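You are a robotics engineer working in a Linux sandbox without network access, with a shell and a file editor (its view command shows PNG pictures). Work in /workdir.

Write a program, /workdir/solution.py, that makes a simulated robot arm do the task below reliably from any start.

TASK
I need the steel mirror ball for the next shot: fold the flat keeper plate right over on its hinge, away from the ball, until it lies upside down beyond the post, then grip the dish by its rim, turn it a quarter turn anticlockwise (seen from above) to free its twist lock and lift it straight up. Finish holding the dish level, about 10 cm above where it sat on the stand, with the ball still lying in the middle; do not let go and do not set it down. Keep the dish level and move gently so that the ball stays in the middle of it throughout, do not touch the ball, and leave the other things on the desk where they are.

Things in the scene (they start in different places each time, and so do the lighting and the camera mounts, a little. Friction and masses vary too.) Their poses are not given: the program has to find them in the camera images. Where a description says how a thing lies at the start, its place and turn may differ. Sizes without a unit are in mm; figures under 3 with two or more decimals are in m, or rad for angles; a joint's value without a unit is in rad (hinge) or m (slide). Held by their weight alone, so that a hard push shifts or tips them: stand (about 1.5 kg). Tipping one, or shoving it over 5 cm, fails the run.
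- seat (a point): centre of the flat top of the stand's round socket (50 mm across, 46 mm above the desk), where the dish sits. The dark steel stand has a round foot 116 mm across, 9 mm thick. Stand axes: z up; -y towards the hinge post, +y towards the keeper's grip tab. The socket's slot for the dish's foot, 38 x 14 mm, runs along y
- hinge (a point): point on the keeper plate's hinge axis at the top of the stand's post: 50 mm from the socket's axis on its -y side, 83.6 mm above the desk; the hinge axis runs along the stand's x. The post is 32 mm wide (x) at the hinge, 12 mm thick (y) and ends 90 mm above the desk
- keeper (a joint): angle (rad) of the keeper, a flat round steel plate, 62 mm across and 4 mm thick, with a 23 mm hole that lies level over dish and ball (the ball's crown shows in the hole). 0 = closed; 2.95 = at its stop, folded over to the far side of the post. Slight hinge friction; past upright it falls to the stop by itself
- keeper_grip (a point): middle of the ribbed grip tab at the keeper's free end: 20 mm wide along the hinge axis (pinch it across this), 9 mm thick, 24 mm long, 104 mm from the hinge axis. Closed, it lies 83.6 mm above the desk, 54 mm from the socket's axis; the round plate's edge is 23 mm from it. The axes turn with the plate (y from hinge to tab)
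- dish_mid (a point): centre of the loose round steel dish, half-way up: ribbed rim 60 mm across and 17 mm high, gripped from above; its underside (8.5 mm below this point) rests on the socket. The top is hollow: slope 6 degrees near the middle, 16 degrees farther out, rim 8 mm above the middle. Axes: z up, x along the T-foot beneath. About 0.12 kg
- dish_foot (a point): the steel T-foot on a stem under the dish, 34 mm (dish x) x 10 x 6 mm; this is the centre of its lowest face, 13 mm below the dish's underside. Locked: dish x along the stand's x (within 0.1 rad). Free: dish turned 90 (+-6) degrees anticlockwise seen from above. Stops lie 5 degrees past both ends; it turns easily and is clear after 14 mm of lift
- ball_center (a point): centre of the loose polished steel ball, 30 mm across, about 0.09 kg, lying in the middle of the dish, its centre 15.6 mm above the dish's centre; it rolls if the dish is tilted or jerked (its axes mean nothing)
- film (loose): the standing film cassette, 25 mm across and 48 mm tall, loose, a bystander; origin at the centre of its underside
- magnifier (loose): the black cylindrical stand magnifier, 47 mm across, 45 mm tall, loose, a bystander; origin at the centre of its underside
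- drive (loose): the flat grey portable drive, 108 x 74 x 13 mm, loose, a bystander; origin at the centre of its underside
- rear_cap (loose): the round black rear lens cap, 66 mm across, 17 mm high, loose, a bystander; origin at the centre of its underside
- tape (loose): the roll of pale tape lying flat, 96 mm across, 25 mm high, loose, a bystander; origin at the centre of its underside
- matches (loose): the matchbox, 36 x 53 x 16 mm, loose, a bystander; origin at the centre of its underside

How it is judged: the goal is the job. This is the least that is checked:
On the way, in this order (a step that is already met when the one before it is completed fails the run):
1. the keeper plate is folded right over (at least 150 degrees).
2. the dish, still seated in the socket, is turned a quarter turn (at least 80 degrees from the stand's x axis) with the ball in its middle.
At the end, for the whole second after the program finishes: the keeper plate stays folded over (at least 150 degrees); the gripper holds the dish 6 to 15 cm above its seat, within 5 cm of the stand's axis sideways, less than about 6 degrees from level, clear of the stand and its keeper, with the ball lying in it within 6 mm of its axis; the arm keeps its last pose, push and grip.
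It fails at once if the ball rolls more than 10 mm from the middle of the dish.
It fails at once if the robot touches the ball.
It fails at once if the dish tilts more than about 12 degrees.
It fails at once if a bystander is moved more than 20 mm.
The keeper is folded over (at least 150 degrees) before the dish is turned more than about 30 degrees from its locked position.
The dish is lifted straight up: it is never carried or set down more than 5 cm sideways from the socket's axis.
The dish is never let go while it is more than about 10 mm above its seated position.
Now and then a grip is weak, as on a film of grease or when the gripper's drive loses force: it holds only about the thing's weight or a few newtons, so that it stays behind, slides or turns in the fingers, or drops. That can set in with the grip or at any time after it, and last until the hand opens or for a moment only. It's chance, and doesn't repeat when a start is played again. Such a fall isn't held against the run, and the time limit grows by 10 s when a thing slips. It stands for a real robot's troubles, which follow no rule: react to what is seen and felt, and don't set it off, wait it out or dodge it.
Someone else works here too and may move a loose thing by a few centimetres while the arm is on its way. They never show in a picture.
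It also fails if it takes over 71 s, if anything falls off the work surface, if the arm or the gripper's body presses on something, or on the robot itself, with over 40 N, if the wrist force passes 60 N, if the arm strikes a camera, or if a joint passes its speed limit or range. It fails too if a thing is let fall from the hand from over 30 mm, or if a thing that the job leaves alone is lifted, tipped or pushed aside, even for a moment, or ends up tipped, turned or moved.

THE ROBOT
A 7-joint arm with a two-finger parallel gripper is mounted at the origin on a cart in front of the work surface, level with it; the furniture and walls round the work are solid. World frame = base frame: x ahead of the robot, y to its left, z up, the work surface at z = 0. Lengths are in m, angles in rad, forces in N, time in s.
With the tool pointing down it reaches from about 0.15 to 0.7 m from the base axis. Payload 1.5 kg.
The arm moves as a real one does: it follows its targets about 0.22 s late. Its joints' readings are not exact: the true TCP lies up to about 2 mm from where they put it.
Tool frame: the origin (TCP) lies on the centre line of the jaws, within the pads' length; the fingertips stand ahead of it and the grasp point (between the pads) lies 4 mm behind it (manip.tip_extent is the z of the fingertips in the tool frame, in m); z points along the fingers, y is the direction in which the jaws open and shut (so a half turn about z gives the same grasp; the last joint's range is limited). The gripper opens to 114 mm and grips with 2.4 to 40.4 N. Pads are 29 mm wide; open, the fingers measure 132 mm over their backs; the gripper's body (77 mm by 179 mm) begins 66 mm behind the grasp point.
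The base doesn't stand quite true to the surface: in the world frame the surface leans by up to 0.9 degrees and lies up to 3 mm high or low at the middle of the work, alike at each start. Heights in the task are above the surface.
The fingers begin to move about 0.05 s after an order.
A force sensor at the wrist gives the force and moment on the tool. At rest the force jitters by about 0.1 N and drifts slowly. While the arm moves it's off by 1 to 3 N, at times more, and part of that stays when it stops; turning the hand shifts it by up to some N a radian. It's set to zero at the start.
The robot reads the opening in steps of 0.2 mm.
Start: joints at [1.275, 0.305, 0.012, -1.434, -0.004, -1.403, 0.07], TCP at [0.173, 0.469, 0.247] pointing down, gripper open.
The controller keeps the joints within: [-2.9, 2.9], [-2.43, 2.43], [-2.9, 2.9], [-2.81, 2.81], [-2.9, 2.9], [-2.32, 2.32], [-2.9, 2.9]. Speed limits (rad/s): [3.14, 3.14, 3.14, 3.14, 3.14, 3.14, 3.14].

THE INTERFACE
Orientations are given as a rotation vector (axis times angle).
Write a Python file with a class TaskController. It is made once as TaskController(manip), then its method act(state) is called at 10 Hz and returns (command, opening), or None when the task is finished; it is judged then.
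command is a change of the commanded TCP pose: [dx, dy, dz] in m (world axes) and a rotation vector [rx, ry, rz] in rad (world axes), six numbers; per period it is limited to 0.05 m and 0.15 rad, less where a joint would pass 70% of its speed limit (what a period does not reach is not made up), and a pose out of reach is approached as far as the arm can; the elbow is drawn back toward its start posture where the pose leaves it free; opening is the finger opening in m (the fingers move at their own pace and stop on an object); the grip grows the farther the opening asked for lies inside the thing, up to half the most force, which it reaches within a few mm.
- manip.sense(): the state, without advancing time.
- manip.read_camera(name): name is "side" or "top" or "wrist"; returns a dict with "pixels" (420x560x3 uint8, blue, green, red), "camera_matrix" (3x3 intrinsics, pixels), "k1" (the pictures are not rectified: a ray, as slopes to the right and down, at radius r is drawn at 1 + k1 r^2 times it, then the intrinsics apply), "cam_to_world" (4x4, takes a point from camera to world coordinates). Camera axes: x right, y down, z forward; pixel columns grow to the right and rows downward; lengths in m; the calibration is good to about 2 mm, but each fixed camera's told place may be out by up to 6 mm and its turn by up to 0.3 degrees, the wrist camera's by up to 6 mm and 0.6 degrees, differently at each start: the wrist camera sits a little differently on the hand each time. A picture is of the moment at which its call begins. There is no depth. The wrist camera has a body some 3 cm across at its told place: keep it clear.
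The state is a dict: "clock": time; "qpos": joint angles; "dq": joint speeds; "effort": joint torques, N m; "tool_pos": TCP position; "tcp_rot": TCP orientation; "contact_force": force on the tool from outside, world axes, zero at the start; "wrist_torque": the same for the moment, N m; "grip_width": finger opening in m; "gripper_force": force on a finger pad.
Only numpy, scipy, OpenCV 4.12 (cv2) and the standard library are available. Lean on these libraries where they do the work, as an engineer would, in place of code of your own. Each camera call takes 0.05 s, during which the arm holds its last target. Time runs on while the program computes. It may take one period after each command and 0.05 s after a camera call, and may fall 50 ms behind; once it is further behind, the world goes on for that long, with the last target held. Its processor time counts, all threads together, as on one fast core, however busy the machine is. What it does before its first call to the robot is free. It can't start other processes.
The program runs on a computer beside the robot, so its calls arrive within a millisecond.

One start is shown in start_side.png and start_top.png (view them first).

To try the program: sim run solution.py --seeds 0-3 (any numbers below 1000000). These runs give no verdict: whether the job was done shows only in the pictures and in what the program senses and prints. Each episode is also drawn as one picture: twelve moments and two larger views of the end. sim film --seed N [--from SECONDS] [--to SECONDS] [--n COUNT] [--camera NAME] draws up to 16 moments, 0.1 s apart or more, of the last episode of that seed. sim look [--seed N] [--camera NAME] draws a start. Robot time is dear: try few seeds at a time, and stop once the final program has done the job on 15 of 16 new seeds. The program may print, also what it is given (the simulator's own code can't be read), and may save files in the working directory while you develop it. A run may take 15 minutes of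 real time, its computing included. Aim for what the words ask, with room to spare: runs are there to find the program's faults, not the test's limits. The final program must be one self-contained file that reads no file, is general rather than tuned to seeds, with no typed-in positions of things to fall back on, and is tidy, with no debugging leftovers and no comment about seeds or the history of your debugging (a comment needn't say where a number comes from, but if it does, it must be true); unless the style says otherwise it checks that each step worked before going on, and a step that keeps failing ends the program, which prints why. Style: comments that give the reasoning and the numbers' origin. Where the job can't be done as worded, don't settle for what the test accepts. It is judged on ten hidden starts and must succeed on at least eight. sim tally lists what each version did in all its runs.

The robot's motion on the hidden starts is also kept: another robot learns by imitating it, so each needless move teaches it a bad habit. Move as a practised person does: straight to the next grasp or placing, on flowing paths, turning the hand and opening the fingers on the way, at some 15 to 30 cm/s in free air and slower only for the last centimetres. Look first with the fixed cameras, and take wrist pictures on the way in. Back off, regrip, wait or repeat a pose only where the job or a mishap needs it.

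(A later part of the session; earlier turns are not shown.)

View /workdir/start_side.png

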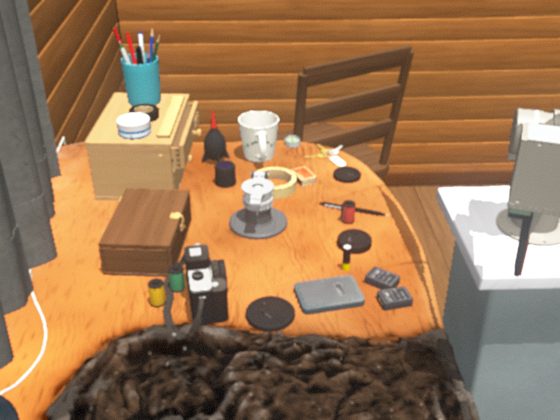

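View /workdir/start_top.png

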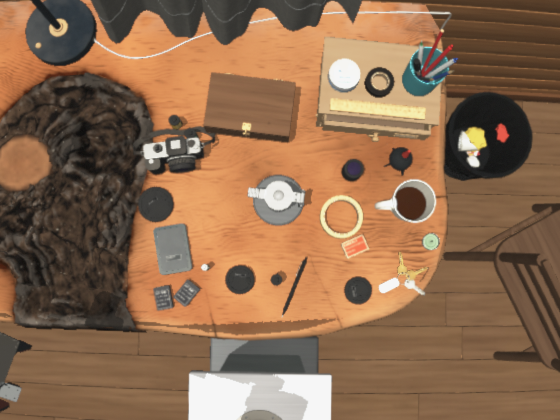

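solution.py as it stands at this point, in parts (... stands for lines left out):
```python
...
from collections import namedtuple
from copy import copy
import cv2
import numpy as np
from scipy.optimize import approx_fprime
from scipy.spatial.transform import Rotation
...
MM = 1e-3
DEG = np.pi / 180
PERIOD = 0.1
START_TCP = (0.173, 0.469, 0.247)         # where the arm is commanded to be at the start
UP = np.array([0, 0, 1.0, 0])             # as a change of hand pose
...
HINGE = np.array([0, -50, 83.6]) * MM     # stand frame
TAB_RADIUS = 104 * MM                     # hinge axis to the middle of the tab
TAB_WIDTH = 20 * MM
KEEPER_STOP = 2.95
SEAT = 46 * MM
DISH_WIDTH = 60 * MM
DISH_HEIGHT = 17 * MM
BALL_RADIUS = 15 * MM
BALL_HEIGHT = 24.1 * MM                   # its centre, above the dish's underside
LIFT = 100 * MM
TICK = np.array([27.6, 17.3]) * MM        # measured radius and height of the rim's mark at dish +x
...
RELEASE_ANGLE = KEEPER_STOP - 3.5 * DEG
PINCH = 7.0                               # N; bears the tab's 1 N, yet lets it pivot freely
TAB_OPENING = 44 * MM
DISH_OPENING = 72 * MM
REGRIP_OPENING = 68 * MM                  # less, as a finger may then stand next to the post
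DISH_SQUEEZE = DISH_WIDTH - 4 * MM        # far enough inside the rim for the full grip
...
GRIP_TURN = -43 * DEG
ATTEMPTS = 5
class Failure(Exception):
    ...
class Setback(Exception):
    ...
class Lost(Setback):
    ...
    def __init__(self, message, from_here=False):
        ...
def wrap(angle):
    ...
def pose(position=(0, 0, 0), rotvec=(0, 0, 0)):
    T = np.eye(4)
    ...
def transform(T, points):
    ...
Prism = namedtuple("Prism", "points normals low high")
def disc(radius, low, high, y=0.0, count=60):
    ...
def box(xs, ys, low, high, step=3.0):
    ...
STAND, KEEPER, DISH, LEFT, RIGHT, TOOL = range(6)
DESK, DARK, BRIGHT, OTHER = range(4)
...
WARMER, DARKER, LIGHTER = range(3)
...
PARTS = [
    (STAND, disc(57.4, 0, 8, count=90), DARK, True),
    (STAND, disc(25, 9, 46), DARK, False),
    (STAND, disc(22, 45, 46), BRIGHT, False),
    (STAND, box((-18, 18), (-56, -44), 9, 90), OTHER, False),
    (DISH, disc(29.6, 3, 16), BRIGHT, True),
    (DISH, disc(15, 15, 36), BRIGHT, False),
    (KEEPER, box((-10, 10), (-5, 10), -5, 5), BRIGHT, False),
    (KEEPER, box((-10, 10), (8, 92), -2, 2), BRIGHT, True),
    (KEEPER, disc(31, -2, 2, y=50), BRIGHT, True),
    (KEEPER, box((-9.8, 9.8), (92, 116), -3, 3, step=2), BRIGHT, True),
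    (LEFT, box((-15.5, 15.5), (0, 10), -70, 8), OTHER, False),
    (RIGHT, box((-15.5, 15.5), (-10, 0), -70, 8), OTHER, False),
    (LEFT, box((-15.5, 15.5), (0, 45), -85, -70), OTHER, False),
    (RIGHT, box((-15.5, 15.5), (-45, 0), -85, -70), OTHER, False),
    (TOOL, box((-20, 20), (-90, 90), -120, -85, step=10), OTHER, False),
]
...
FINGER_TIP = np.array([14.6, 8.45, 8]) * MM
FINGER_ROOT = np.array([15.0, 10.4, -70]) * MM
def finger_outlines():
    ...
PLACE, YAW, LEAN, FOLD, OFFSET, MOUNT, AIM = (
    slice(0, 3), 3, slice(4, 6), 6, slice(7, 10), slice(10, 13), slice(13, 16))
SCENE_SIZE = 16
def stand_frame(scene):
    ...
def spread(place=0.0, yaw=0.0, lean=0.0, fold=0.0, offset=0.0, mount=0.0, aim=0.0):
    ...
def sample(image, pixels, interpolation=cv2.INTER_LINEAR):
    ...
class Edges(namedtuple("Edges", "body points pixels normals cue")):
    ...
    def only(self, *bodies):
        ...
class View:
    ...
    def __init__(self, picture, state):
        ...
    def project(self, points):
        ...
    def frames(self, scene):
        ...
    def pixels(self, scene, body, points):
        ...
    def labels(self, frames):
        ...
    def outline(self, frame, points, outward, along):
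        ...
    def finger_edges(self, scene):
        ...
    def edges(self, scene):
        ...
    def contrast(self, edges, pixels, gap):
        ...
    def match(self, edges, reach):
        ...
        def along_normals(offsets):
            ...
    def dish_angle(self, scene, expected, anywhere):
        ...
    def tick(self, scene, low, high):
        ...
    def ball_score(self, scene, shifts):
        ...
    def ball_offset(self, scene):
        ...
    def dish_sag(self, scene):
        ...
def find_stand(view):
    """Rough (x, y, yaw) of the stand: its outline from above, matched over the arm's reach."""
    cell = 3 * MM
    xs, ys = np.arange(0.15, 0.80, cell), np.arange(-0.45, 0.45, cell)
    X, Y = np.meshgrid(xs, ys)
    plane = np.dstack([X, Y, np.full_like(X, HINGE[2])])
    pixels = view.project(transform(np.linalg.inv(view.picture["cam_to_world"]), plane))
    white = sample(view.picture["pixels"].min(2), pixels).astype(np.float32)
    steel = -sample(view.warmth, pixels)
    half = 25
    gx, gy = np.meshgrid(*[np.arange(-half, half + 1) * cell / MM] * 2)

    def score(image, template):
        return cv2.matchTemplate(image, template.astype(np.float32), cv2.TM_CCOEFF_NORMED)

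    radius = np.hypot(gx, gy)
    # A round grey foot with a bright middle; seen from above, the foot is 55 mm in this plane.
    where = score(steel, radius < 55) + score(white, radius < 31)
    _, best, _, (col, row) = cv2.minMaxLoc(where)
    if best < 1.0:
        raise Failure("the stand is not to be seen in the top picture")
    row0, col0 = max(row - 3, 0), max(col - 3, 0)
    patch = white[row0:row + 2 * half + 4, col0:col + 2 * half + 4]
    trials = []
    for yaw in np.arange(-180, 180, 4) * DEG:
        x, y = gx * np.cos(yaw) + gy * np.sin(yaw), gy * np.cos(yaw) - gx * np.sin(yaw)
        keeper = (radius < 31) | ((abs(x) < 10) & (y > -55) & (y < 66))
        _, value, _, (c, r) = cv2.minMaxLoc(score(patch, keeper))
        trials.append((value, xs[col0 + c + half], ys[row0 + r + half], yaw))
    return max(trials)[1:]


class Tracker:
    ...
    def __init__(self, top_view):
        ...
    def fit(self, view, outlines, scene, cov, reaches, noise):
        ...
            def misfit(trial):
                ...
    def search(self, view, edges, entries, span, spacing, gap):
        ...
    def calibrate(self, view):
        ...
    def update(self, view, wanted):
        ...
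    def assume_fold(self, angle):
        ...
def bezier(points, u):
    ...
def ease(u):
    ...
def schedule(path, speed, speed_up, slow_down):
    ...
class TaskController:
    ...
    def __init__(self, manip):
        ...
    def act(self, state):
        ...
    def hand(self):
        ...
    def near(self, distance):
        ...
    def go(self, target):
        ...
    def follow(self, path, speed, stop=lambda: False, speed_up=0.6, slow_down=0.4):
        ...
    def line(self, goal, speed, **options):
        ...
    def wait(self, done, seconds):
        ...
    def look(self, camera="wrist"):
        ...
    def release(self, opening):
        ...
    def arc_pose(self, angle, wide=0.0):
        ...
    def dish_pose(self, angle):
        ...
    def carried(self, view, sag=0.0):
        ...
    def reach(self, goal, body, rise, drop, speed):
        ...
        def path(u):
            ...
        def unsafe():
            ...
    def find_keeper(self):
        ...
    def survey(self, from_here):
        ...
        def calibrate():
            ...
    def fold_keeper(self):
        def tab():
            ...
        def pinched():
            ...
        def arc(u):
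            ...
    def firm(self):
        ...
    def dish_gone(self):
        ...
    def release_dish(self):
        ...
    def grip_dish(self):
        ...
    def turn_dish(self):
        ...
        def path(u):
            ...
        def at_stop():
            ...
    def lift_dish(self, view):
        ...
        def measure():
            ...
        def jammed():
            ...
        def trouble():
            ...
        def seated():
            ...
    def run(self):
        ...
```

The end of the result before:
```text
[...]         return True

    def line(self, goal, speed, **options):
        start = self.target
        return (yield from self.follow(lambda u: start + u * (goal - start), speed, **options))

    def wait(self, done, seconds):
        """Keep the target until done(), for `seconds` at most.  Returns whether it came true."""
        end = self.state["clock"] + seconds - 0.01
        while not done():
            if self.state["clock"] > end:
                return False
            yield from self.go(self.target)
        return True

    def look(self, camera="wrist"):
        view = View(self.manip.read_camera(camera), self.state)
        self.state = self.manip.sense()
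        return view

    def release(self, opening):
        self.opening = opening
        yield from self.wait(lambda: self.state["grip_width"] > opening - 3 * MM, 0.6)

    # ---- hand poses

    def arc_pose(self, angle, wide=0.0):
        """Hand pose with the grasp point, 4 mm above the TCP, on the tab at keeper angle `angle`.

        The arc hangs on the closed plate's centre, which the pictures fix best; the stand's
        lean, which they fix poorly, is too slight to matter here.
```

```bash
cd /workdir; python3 - <<'E'
import pickle,glob,inspect
import solution as S
from solution import *
src=inspect.getsource(find_stand).replace("    return max(trials)[1:]","""    b=max(trials); w=where.copy(); w[max(row-15,0):row+15,max(col-15,0):col+15]=0
    return best,w.max(),b[0],max(t[0] for t in trials if abs(wrap(t[3]-b[3]))>1),b[1],b[2],b[3]/DEG""")
exec(src,S.__dict__)
for f in sorted(glob.glob('d/r_*')+glob.glob('d/start*')):
    d=pickle.load(open(f,'rb')); v=View(d['top'],d['st']) if 'start' in f else View(d[0][0][1],d[0][0][0])
    print(f,np.round(S.find_stand(v),2))
E
```

```text
d/r_1049.pkl [ 1.67  1.16  0.93  0.88  0.53 -0.03 16.  ]
d/r_1226.pkl [ 1.67e+00  1.16e+00  9.10e-01  8.50e-01  4.90e-01 -1.00e-02 -2.00e+01]
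d/r_1550.pkl [ 1.6   1.17  0.89  0.84  0.56 -0.08 12.  ]
d/r_1949.pkl [ 1.61  1.12  0.93  0.89  0.58  0.01 -8.  ]
d/r_2220.pkl [1.58 1.15 0.91 0.86 0.57 0.01 8.  ]
d/r_3478.pkl [ 1.64  1.17  0.95  0.91  0.56 -0.07  0.  ]
d/r_4188.pkl [  1.67   1.16   0.9    0.86   0.51   0.02 -16.  ]
d/r_4191.pkl [ 1.65  1.15  0.92  0.87  0.54 -0.   16.  ]
d/r_4804.pkl [ 1.68e+00  1.19e+00  9.20e-01  8.70e-01  4.60e-01 -1.00e-02 -2.00e+01]
d/r_5133.pkl [  1.6    1.09   0.91   0.86   0.56   0.08 -12.  ]
d/r_6024.pkl [1.65e+00 1.11e+00 9.10e-01 8.60e-01 5.20e-01 1.00e-02 2.40e+01]
d/r_6159.pkl [ 1.71e+00  1.16e+00  9.30e-01  8.70e-01  4.60e-01  1.00e-02 -1.60e+01]
d/r_6433.pkl [ 1.66  1.09  0.93  0.88  0.53 -0.08  4.  ]
d/r_6912.pkl [ 1.63  1.11  0.93  0.89  0.56 -0.03 -4.  ]
d/r_7578.pkl [  1.57   1.16   0.9    0.84   0.59   0.05 -16.  ]
d/r_8442.pkl [1.59 1.17 0.91 0.86 0.59 0.01 8.  ]
d/r_9019.pkl [ 1.61  1.07  0.94  0.89  0.57 -0.07 20.  ]
d/start0.pkl [ 1.66  1.09  0.93  0.88  0.53 -0.08  4.  ]
d/start1.pkl [ 1.67  1.14  0.92  0.87  0.51 -0.04 20.  ]
d/start2.pkl [ 1.67e+00  1.16e+00  9.10e-01  8.50e-01  4.90e-01 -1.00e-02 -2.00e+01]
d/start3.pkl [ 1.57  1.16  0.9   0.85  0.56  0.08 20.  ]
d/start4.pkl [ 1.62  1.11  0.93  0.88  0.56 -0.02 -8.  ]
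d/start5.pkl [ 1.63  1.11  0.93  0.88  0.55 -0.09 20.  ]
```

```bash
cd /workdir; sed -i 's/    if best < 1.0:/    if best < 1.3:            # the stand scores about 1.6, the best of the other things 1.2/' solution.py; sim run solution.py --seeds 100-107
```

```text
seed 100: ran (14.8 s)
  peaks (forces smoothed over 0.04 s; joint_speed as a share of its limit): {'wrist_N': 8.3, 'joint_speed': 0.34}
  printed:
    done: holding the dish, the ball 0.5 mm from its middle
seed 101: ran (14.15 s)
  peaks (forces smoothed over 0.04 s; joint_speed as a share of its limit): {'wrist_N': 8.26, 'joint_speed': 0.34}
  printed:
    done: holding the dish, the ball 0.7 mm from its middle
seed 102: ran (14.75 s)
  peaks (forces smoothed over 0.04 s; joint_speed as a share of its limit): {'wrist_N': 8.77, 'joint_speed': 0.34}
  printed:
    done: holding the dish, the ball 0.5 mm from its middle
seed 103: ran (14.1 s, 0.05 s of it while the program computed)
  peaks (forces smoothed over 0.04 s; joint_speed as a share of its limit): {'wrist_N': 8.52, 'joint_speed': 0.34}
  printed:
    done: holding the dish, the ball 0.5 mm from its middle
seed 104: ran (14.3 s)
  peaks (forces smoothed over 0.04 s; joint_speed as a share of its limit): {'wrist_N': 8.82, 'joint_speed': 0.36}
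  printed:
    done: holding the dish, the ball 0.5 mm from its middle
seed 105: ran (14.05 s)
  peaks (forces smoothed over 0.04 s; joint_speed as a share of its limit): {'wrist_N': 7.86, 'joint_speed': 0.35}
  printed:
    done: holding the dish, the ball 0.7 mm from its middle
seed 106: ran (14.45 s)
  peaks (forces smoothed over 0.04 s; joint_speed as a share of its limit): {'wrist_N': 8.85, 'joint_speed': 0.35}
  printed:
    done: holding the dish, the ball 0.5 mm from its middle
seed 107: ran (13.95 s)
  peaks (forces smoothed over 0.04 s; joint_speed as a share of its limit): {'wrist_N': 8.25, 'joint_speed': 0.39}
  printed:
    done: holding the dish, the ball 0.7 mm from its middle
seed 100 drawn, picture: /workdir/pics/film_43_100.png
seed 101 drawn, picture: /workdir/pics/film_43_101.png
seed 102 drawn, picture: /workdir/pics/film_43_102.png
seed 103 drawn, picture: /workdir/pics/film_43_103.png
seed 104 drawn, picture: /workdir/pics/film_43_104.png
seed 105 drawn, picture: /workdir/pics/film_43_105.png
seed 106 drawn, picture: /workdir/pics/film_43_106.png
seed 107 drawn, picture: /workdir/pics/film_43_107.png
8 run
```

```bash
cd /workdir; sim run solution.py --seeds 108-115; sim tally | tail -3; python3 - <<'E'
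import cv2,glob,numpy as np
fs=[sorted(glob.glob(f'pics/film_*_{s}.png'))[-1] for s in range(100,116)]
ims=[cv2.putText(cv2.resize(cv2.imread(f)[675:,:600],(480,360),interpolation=cv2.INTER_AREA),f[-7:-4],(400,25),0,.8,(255,255,255),2) for f in fs]
cv2.imwrite('d/s.png',np.vstack([np.hstack(ims[i:i+4]) for i in range(0,16,4)]))
E
```

View /workdir/d/s.png

View /workdir/pics/film_43_102.png

```text
seed 108: ran (15.3 s)
  peaks (forces smoothed over 0.04 s; joint_speed as a share of its limit): {'wrist_N': 9.25, 'joint_speed': 0.34}
  printed:
    done: holding the dish, the ball 0.7 mm from its middle
seed 109: ran (13.95 s)
  peaks (forces smoothed over 0.04 s; joint_speed as a share of its limit): {'wrist_N': 8.56, 'joint_speed': 0.38}
  printed:
    done: holding the dish, the ball 0.7 mm from its middle
seed 110: ran (14.45 s)
  peaks (forces smoothed over 0.04 s; joint_speed as a share of its limit): {'wrist_N': 8.61, 'joint_speed': 0.34}
  printed:
    done: holding the dish, the ball 0.5 mm from its middle
seed 111: ran (16.9 s)
  peaks (forces smoothed over 0.04 s; joint_speed as a share of its limit): {'wrist_N': 8.17, 'joint_speed': 0.34}
  printed:
    12.4 s: the grip on the dish has gone weak
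    done: holding the dish, the ball 1.1 mm from its middle
seed 112: ran (14.35 s)
  peaks (forces smoothed over 0.04 s; joint_speed as a share of its limit): {'wrist_N': 8.43, 'joint_speed': 0.34}
  printed:
    done: holding the dish, the ball 0.7 mm from its middle
seed 113: ran (16.92 s, 0.07 s of it while the program computed)
  peaks (forces smoothed over 0.04 s; joint_speed as a share of its limit): {'wrist_N': 7.85, 'joint_speed': 0.34}
  printed:
    2.5 s: the keeper is not where it was expected
    done: holding the dish, the ball 1.6 mm from its middle
seed 114: ran (14.45 s)
  peaks (forces smoothed over 0.04 s; joint_speed as a share of its limit): {'wrist_N': 8.63, 'joint_speed': 0.34}
  printed:
    done: holding the dish, the ball 0.5 mm from its middle
seed 115: ran (14.25 s)
  peaks (forces smoothed over 0.04 s; joint_speed as a share of its limit): {'wrist_N': 8.67, 'joint_speed': 0.34}
  printed:
    done: holding the dish, the ball 0.0 mm from its middle
seed 108 drawn, picture: /workdir/pics/film_51_108.png
seed 109 drawn, picture: /workdir/pics/film_51_109.png
seed 110 drawn, picture: /workdir/pics/film_51_110.png
seed 111 drawn, picture: /workdir/pics/film_51_111.png
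seed 112 drawn, picture: /workdir/pics/film_51_112.png
seed 113 drawn, picture: /workdir/pics/film_51_113.png
seed 114 drawn, picture: /workdir/pics/film_51_114.png
seed 115 drawn, picture: /workdir/pics/film_51_115.png
8 run
version 12, dev.py: 2 runs, on seeds 20,22; peak wrist force 8 N, highest fall 3 mm, largest shift of a thing to be left alone 0 mm
version 13, dev.py: 1 runs, on seeds 17; peak wrist force 8 N, highest fall 0 mm, largest shift of a thing to be left alone 0 mm
version 14, solution.py as it stands: 16 runs, on seeds 100-115; peak wrist force 9 N, highest fall 0 mm, largest shift of a thing to be left alone 0 mm
```

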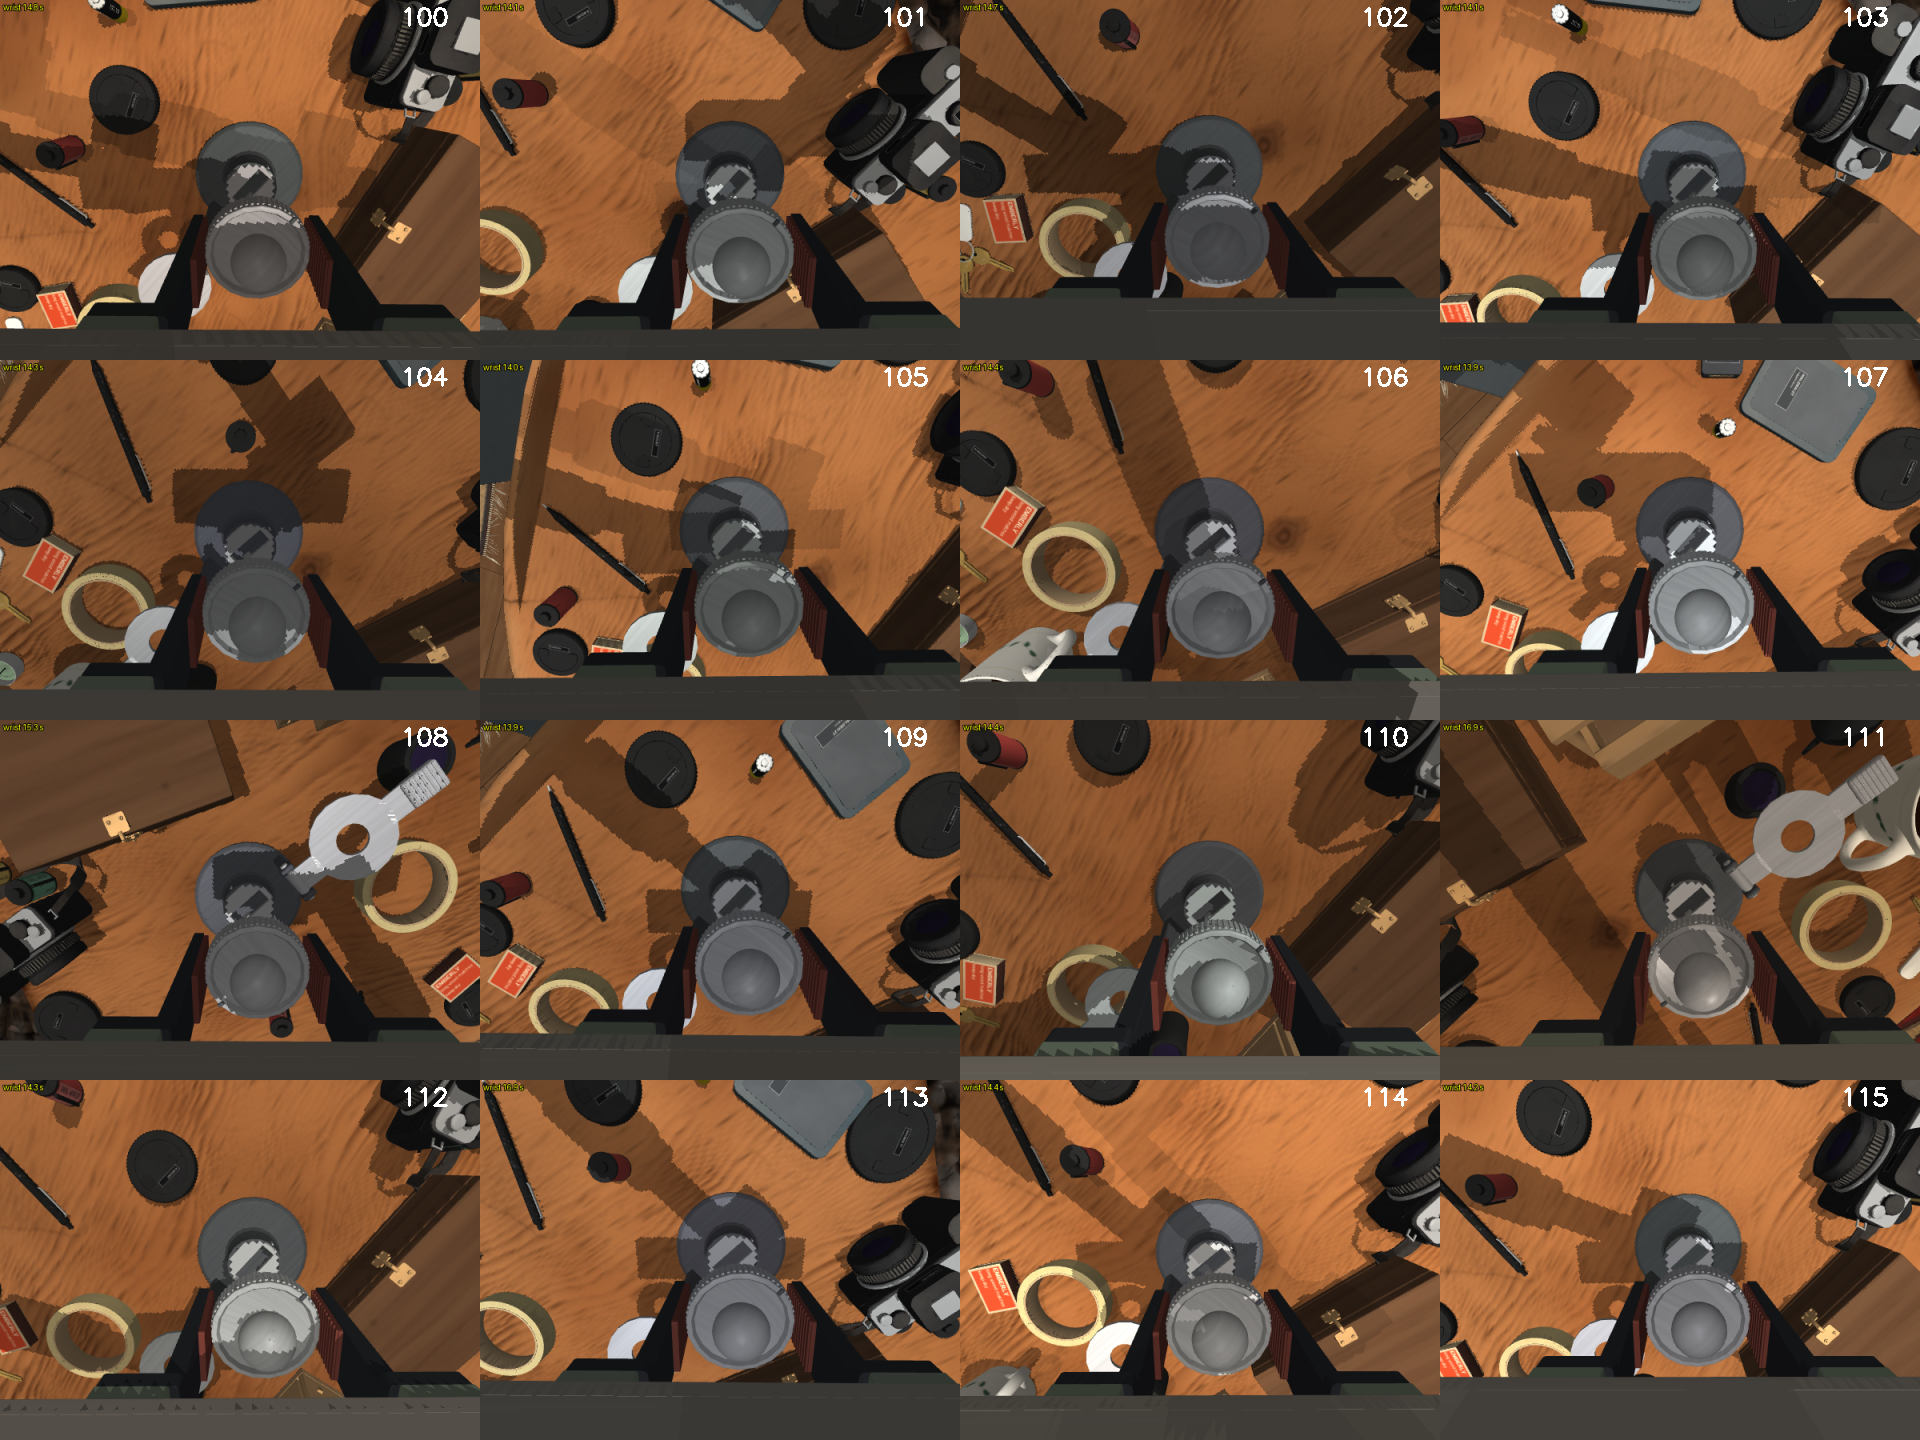

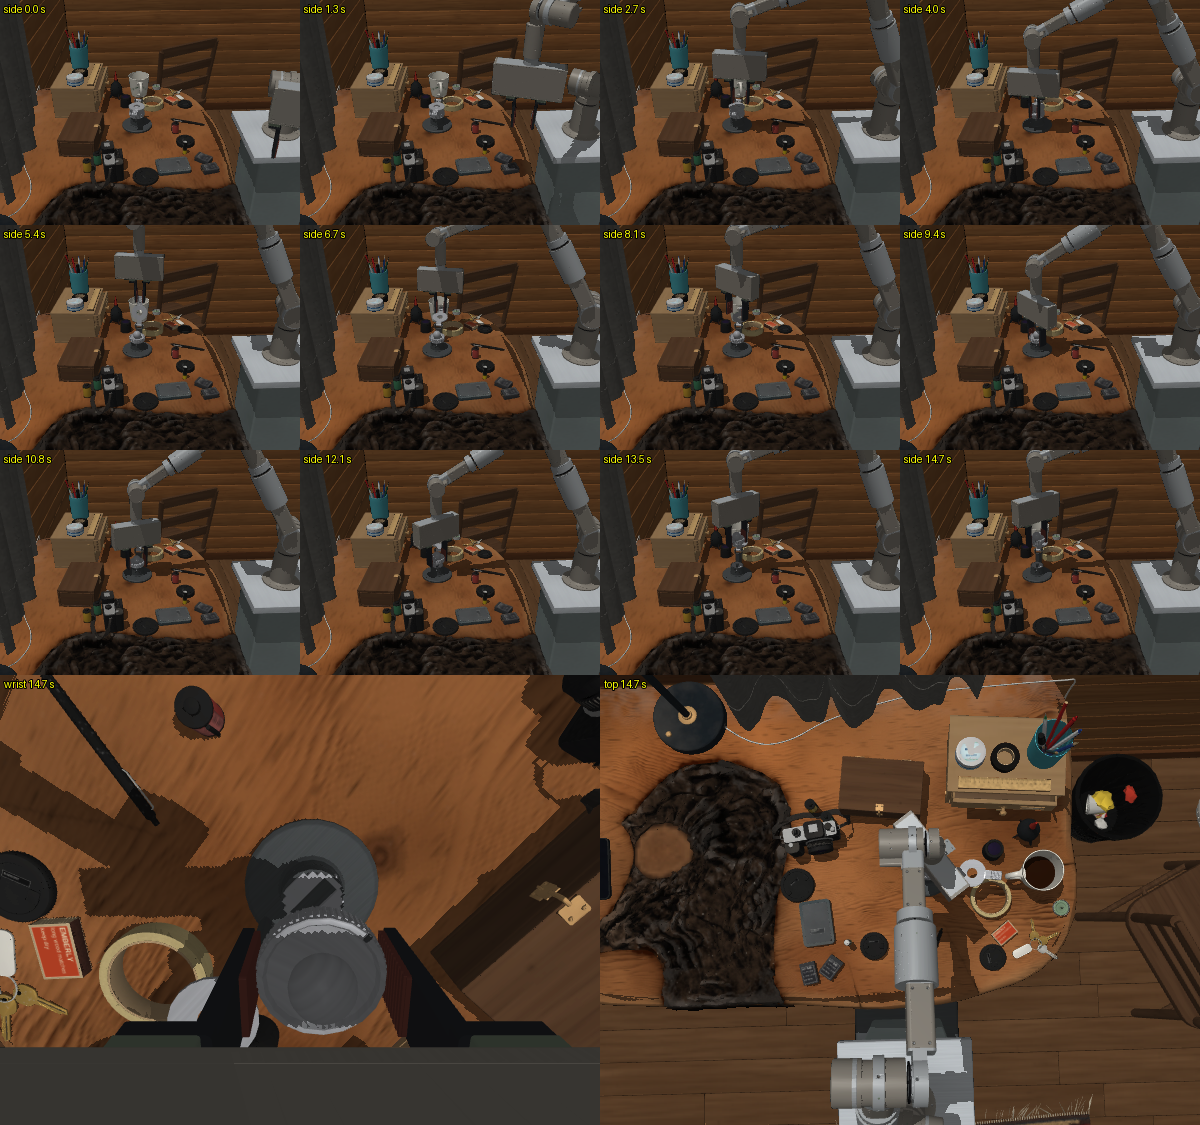

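```bash
cd /workdir; sim film --seed 113 --from 0.8 --to 3.8 --n 16 --camera wrist; sim film --seed 113 --from 0 --to 3 --n 4 --camera top
```

```text
picture: /workdir/pics/part_0_113.png
picture: /workdir/pics/part_1_113.png
```

View /workdir/pics/part_0_113.png

View /workdir/pics/part_1_113.png

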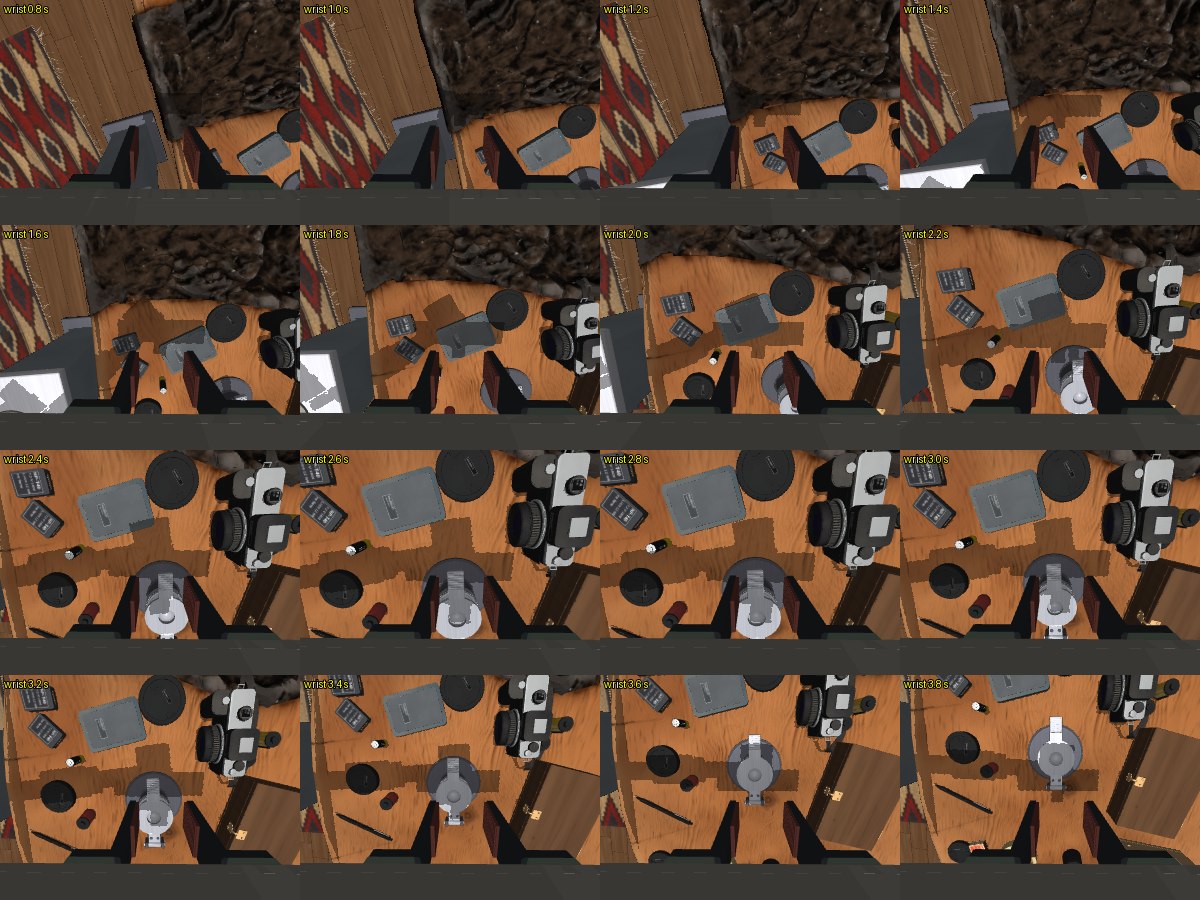

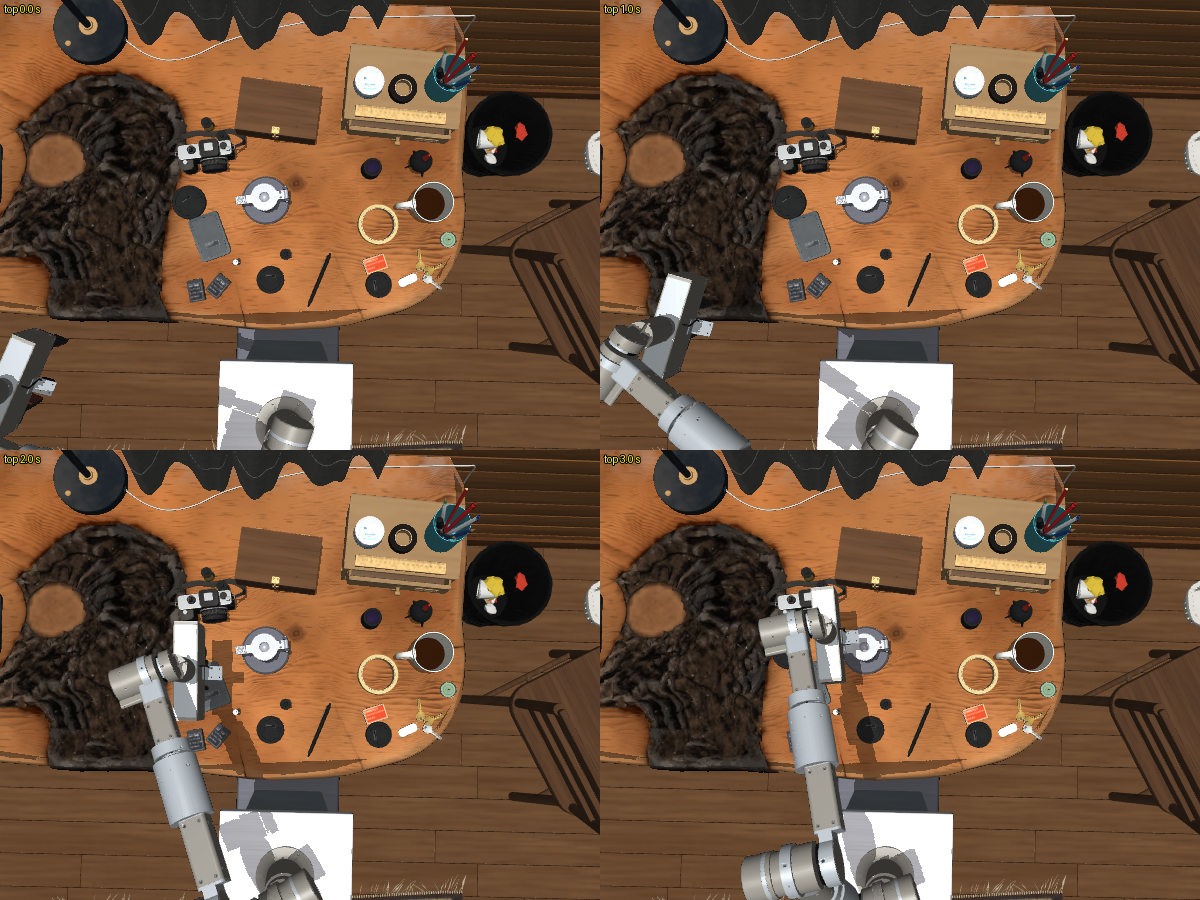

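```bash
cd /workdir; rm -rf d __pycache__ probe.log; ls *.py | grep -v '^solution.py$' | xargs rm; ls; grep -nE 'open\(|seed|dbg|pickle' solution.py; sim tally | tail -1
```

```text
pics
solution.py
start_side.png
start_top.png
version 14, solution.py as it stands: 16 runs, on seeds 100-115; peak wrist force 9 N, highest fall 0 mm, largest shift of a thing to be left alone 0 mm
```

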